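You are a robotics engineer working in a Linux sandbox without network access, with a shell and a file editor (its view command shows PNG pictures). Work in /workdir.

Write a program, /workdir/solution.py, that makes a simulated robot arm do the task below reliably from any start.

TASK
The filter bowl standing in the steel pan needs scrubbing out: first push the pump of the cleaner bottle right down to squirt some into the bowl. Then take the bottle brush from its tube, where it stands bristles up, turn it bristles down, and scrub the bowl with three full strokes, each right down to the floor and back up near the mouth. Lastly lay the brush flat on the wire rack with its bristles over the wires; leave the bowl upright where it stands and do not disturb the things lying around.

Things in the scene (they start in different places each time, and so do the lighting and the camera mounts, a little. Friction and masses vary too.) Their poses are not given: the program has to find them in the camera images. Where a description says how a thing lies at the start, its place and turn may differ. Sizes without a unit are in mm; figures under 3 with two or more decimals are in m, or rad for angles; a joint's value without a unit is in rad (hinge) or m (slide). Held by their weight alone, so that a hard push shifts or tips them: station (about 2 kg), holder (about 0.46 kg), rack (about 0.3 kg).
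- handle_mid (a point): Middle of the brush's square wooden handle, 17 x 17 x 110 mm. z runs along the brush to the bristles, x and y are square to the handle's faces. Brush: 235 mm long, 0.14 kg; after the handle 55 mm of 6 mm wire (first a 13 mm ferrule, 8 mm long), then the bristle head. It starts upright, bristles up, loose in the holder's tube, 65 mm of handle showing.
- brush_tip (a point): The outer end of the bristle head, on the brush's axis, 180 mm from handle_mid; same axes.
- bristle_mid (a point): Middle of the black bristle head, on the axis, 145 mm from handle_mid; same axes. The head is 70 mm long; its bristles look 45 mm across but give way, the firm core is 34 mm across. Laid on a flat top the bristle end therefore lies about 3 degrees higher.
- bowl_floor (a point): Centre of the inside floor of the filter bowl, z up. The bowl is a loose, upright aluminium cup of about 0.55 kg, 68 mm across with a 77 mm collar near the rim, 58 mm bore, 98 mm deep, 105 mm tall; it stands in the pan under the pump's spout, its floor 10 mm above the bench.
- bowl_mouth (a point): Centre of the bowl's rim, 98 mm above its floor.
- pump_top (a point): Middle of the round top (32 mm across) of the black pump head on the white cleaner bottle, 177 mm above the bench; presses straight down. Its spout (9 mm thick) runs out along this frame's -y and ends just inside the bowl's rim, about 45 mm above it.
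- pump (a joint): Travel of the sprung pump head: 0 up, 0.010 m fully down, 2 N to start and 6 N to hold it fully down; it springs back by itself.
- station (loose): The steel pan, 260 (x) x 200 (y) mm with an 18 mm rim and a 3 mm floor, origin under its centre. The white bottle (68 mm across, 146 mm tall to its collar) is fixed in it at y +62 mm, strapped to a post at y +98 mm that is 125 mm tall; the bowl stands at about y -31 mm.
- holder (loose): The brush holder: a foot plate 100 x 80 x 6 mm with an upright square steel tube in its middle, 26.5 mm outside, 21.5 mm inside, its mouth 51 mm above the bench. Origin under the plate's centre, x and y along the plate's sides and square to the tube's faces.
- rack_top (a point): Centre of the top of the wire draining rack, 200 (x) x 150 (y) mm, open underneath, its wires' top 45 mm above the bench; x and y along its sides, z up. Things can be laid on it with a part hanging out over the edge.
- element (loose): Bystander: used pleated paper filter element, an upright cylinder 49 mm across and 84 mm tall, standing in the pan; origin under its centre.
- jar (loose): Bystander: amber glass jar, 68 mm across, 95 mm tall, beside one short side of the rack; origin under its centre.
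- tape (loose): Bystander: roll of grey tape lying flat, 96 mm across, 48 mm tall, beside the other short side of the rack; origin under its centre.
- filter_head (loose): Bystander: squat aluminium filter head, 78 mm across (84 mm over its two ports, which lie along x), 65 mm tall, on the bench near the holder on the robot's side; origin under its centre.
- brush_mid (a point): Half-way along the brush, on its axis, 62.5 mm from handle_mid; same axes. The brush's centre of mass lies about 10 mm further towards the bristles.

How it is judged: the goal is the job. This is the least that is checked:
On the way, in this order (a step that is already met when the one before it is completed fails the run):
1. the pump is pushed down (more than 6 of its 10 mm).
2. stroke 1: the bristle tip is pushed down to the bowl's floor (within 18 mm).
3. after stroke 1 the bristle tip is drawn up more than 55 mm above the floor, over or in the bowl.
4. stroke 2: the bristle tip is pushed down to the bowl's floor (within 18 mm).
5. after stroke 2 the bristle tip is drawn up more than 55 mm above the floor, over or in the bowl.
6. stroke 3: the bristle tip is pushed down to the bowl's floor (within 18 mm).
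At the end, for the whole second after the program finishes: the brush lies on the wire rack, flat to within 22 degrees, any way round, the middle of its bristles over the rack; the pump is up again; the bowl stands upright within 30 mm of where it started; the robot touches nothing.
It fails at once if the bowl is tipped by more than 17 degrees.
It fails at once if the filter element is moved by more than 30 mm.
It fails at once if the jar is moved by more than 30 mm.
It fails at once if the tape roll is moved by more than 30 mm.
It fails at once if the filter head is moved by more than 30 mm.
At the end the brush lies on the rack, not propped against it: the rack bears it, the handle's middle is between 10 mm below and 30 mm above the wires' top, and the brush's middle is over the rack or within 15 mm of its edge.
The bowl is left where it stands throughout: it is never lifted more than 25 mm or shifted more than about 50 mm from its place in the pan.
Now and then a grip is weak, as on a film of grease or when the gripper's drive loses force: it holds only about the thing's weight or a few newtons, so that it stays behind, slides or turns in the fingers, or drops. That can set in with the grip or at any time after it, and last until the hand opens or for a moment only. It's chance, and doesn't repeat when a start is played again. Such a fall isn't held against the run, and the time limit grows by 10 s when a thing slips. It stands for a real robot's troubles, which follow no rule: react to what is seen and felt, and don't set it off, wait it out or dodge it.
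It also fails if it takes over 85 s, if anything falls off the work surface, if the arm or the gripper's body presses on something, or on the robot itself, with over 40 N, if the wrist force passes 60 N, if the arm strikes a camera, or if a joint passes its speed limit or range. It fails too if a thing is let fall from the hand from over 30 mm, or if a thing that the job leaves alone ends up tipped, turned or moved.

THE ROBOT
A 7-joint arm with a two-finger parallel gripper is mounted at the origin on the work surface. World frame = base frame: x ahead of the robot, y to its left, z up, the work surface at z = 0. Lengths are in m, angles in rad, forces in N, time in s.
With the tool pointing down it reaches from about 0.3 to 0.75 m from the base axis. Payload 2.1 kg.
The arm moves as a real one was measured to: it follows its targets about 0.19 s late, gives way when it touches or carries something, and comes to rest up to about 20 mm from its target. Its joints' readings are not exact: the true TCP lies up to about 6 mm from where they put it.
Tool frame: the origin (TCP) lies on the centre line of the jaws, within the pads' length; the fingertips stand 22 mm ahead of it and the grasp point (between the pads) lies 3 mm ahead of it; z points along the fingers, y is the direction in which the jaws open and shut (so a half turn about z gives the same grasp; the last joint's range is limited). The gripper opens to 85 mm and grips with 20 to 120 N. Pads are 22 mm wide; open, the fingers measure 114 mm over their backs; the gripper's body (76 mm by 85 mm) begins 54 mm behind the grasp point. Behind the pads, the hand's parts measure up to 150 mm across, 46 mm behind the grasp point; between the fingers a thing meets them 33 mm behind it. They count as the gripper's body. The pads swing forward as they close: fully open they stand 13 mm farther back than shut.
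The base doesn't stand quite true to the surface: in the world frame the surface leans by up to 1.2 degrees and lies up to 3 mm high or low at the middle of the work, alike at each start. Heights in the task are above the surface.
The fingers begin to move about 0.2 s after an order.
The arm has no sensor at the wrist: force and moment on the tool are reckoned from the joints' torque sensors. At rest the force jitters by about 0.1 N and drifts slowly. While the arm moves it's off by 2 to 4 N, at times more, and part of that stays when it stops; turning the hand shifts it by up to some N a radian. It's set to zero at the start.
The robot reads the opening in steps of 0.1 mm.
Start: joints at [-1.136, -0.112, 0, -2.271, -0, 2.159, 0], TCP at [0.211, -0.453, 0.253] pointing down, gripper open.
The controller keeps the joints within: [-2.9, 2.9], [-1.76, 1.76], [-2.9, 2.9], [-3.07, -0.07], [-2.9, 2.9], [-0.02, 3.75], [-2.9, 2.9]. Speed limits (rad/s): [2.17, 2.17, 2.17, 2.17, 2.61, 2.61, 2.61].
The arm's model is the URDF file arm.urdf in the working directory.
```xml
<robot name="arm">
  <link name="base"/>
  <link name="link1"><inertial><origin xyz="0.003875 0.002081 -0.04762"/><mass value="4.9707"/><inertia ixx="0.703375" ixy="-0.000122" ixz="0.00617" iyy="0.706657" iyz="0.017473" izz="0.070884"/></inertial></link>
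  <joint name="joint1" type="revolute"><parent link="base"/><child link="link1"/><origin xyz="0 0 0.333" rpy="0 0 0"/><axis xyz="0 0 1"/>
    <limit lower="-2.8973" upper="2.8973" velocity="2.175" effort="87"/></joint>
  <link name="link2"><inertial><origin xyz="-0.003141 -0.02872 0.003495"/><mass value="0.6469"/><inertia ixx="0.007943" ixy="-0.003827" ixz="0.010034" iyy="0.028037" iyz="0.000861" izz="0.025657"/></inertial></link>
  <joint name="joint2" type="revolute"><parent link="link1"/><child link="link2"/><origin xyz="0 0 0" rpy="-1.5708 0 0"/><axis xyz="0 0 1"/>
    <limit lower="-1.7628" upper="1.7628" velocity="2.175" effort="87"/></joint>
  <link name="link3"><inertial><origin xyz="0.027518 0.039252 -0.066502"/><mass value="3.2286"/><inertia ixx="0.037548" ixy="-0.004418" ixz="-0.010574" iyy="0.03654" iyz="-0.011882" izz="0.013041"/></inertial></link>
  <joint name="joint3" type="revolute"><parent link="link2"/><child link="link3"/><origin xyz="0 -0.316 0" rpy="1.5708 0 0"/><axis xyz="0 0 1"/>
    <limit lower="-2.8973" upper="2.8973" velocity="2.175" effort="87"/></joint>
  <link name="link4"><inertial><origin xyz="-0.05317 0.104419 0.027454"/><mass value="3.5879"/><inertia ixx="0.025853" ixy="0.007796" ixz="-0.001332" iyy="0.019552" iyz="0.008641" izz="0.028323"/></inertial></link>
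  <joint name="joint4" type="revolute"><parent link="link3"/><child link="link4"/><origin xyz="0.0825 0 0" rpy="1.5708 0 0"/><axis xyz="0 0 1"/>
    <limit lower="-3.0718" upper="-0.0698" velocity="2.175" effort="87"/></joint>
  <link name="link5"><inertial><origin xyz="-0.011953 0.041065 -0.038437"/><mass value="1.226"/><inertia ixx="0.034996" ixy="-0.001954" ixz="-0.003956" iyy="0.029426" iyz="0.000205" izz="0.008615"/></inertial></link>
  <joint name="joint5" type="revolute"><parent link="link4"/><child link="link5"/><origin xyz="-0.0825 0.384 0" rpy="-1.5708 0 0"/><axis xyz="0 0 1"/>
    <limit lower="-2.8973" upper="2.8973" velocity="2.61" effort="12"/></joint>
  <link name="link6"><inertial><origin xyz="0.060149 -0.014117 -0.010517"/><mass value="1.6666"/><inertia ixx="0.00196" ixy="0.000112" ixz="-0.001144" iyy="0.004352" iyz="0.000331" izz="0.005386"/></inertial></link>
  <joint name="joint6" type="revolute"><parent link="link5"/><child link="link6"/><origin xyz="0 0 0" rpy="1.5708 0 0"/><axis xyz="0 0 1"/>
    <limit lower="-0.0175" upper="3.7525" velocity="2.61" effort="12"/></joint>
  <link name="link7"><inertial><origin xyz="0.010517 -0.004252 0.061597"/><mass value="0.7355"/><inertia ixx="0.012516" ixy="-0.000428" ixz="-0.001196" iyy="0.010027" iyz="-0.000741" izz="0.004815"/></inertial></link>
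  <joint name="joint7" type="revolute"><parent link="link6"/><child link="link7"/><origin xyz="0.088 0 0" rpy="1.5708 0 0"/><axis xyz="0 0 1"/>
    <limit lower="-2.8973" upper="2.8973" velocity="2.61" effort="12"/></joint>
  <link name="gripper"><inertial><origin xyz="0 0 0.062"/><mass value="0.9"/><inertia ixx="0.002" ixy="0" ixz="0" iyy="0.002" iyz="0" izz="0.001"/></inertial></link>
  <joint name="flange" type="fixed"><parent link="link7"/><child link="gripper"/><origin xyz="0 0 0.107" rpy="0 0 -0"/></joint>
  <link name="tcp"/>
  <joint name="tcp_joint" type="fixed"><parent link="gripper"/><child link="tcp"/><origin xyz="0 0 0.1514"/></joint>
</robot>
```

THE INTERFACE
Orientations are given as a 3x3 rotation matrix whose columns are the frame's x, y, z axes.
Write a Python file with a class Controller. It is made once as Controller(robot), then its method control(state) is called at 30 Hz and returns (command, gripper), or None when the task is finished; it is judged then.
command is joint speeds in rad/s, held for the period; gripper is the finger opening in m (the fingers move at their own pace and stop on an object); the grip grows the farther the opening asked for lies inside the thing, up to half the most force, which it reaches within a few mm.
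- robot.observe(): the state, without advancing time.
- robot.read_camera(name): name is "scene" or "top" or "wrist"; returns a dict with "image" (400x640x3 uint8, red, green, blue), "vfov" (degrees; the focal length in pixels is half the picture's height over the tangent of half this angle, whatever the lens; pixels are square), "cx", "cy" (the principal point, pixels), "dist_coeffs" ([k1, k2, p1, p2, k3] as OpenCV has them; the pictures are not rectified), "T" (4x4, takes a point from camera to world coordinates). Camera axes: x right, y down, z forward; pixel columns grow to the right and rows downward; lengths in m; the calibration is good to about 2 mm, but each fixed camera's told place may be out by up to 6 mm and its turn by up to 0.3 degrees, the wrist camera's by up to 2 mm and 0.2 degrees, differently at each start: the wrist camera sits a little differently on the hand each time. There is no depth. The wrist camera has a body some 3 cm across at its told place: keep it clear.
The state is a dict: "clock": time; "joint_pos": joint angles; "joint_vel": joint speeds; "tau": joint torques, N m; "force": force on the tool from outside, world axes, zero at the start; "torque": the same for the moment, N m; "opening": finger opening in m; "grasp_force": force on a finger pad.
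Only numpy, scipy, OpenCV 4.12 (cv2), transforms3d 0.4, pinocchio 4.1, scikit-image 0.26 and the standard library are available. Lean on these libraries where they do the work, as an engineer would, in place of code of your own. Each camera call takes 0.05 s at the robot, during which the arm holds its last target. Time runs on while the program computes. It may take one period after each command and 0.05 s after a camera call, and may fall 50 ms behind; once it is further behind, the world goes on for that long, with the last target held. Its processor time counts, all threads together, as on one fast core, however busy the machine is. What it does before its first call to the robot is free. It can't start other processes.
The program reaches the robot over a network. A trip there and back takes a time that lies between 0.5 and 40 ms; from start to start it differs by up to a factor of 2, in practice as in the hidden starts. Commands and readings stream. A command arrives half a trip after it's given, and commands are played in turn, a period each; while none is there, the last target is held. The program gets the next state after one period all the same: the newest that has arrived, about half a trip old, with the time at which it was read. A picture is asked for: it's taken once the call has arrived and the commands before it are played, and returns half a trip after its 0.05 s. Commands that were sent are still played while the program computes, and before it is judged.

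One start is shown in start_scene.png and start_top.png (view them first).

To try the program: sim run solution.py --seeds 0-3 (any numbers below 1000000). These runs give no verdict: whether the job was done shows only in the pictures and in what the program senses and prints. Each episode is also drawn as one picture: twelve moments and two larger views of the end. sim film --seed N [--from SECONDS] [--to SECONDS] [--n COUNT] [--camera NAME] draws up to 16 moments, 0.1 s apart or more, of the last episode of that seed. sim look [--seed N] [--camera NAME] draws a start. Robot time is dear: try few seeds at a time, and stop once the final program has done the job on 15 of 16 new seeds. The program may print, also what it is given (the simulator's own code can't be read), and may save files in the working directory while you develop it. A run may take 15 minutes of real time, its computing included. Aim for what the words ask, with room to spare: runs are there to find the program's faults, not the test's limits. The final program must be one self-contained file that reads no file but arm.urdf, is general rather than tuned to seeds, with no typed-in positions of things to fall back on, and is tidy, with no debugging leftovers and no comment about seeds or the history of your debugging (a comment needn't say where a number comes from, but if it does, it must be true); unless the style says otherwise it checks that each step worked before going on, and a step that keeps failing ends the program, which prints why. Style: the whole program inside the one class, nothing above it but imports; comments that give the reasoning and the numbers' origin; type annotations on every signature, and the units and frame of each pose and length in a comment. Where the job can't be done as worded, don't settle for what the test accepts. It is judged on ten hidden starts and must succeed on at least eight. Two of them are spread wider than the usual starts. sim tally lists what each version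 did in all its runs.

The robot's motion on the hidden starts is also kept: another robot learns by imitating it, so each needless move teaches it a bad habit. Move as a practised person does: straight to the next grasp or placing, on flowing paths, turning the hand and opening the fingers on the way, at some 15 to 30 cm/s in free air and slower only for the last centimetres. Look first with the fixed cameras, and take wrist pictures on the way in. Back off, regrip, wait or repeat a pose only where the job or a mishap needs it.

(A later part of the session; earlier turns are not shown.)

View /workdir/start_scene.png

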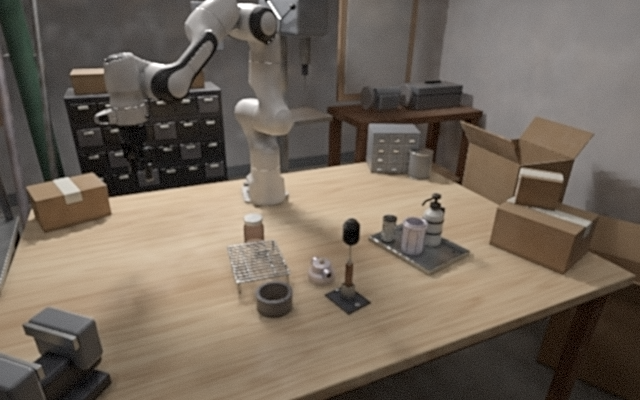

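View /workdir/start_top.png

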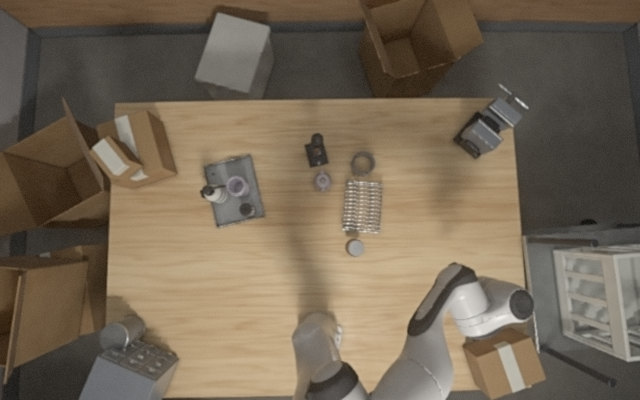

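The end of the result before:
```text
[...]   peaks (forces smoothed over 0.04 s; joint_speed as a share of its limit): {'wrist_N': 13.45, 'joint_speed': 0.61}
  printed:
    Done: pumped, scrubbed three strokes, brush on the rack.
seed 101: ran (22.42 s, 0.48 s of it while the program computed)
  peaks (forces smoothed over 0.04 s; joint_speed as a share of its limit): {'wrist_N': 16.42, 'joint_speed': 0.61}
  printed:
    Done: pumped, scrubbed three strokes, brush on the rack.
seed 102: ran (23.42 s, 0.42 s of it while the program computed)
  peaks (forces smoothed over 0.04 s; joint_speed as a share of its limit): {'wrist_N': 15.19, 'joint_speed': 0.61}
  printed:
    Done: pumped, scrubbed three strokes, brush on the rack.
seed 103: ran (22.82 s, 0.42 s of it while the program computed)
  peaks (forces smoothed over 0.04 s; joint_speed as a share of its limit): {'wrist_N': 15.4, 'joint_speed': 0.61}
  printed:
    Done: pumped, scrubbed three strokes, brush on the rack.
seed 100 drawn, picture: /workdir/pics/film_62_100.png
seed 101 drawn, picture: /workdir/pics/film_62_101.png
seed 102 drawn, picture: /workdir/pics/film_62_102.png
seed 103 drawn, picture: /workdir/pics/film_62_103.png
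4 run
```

```bash
cd /workdir && md5sum solution.py && cat > dev/mont.py <<'EOF'
import sys,glob,cv2,numpy as np
I=[cv2.imread(sorted(glob.glob(f'pics/film_*_{s}.png'))[-1]) for s in sys.argv[1:]]
cv2.imwrite('pics/o.png',np.vstack([np.hstack(I[i:i+2]) for i in range(0,len(I),2)]))
EOF
python dev/mont.py 100 101 102 103; sim film --seed 101 --from 9 --to 18 --n 16 --camera scene
```

View /workdir/pics/o.png

```text
da7574068f03fdf8a885593f2527191c  solution.py
picture: /workdir/pics/part_6_101.png
```

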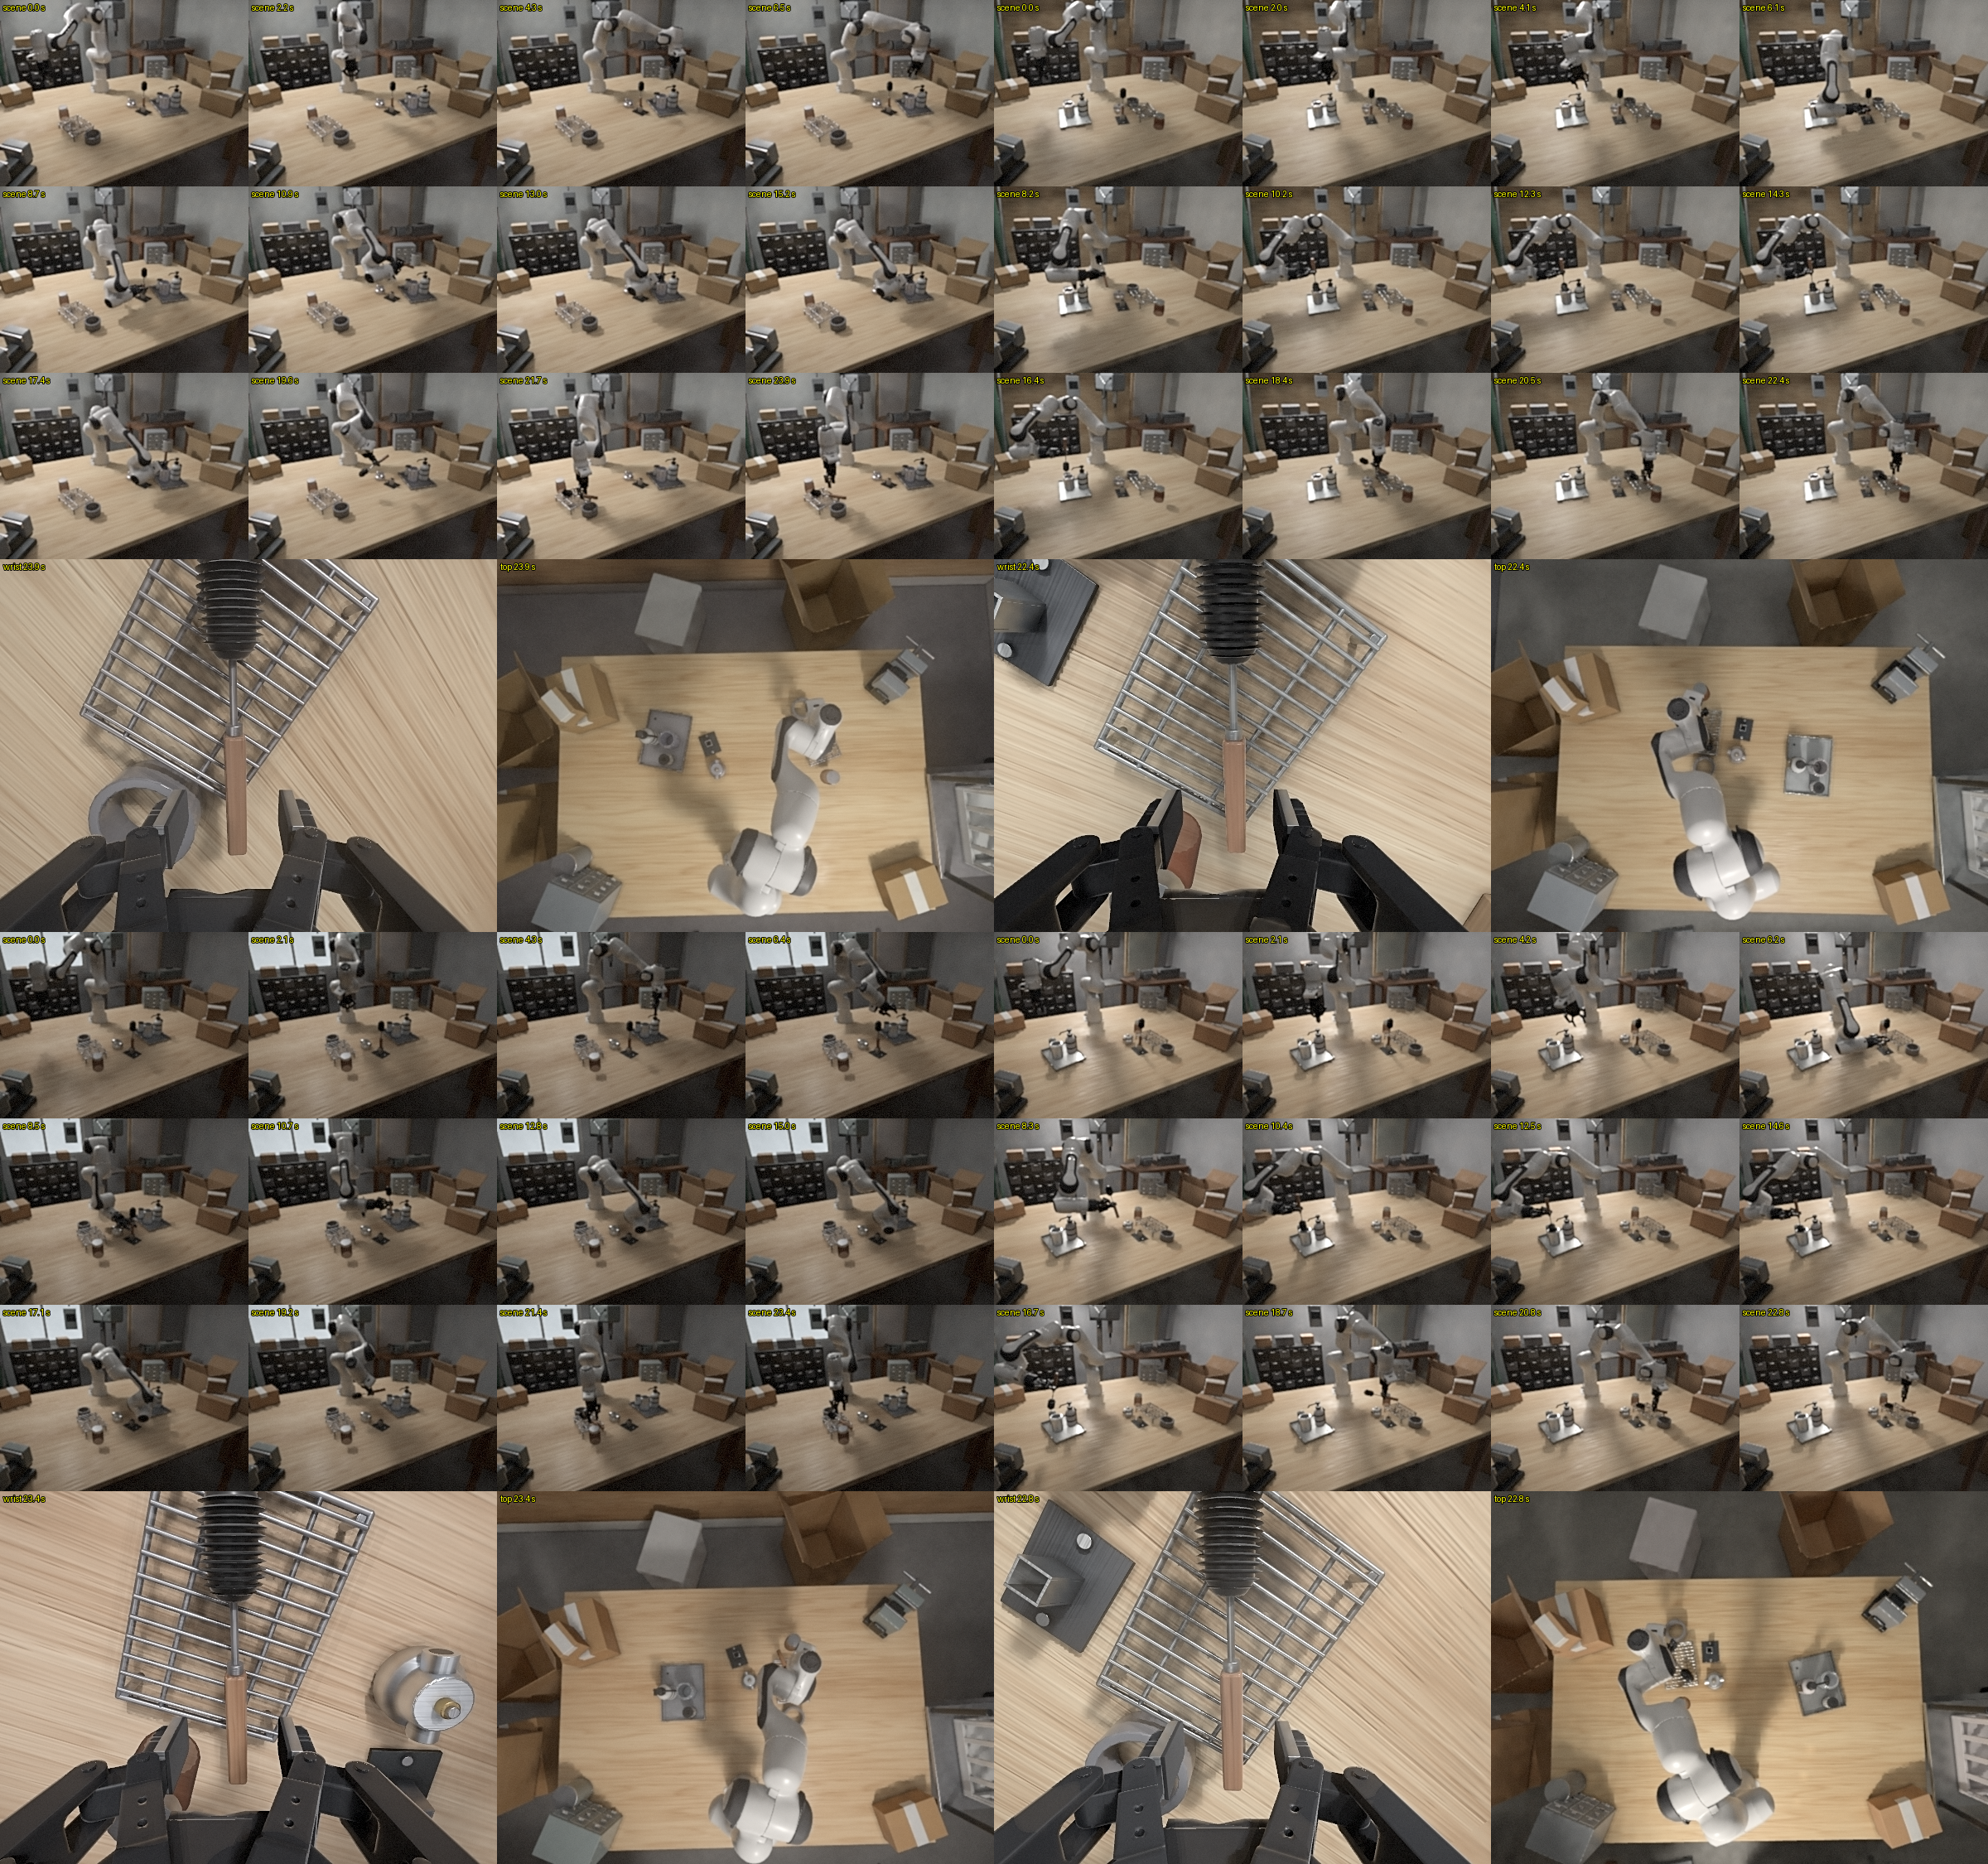

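View /workdir/pics/part_6_101.png

```bash
cd /workdir && sim run solution.py --seeds 104-107 | tee -a dev/final.txt | sed 's/(forces smoothed.*limit)//'; python dev/mont.py 104 105 106 107
```

View /workdir/pics/o.png

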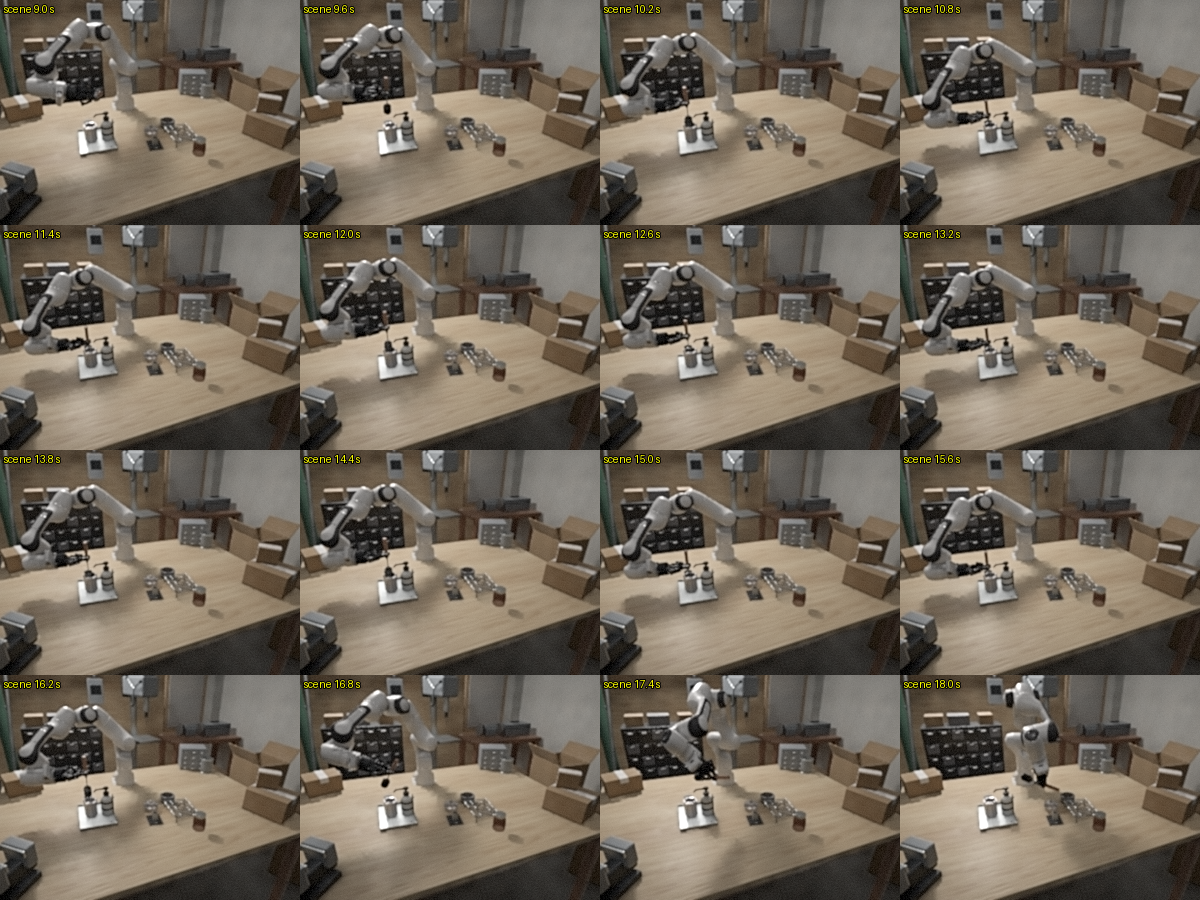

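```text
seed 104: ran (23.89 s, 0.35 s of it while the program computed)
  peaks : {'wrist_N': 14.71, 'joint_speed': 0.61}
  printed:
    Done: pumped, scrubbed three strokes, brush on the rack.
seed 105: ran (23.62 s, 0.47 s of it while the program computed)
  peaks : {'wrist_N': 13.64, 'joint_speed': 0.61}
  printed:
    Done: pumped, scrubbed three strokes, brush on the rack.
seed 106: ran (23.61 s, 0.57 s of it while the program computed)
  peaks : {'wrist_N': 14.56, 'joint_speed': 0.54}
  printed:
    Done: pumped, scrubbed three strokes, brush on the rack.
seed 107: ran (23.05 s, 0.35 s of it while the program computed)
  peaks : {'wrist_N': 14.85, 'joint_speed': 0.61}
  printed:
    Done: pumped, scrubbed three strokes, brush on the rack.
seed 104 drawn, picture: /workdir/pics/film_66_104.png
seed 105 drawn, picture: /workdir/pics/film_66_105.png
seed 106 drawn, picture: /workdir/pics/film_66_106.png
seed 107 drawn, picture: /workdir/pics/film_66_107.png
4 run
```

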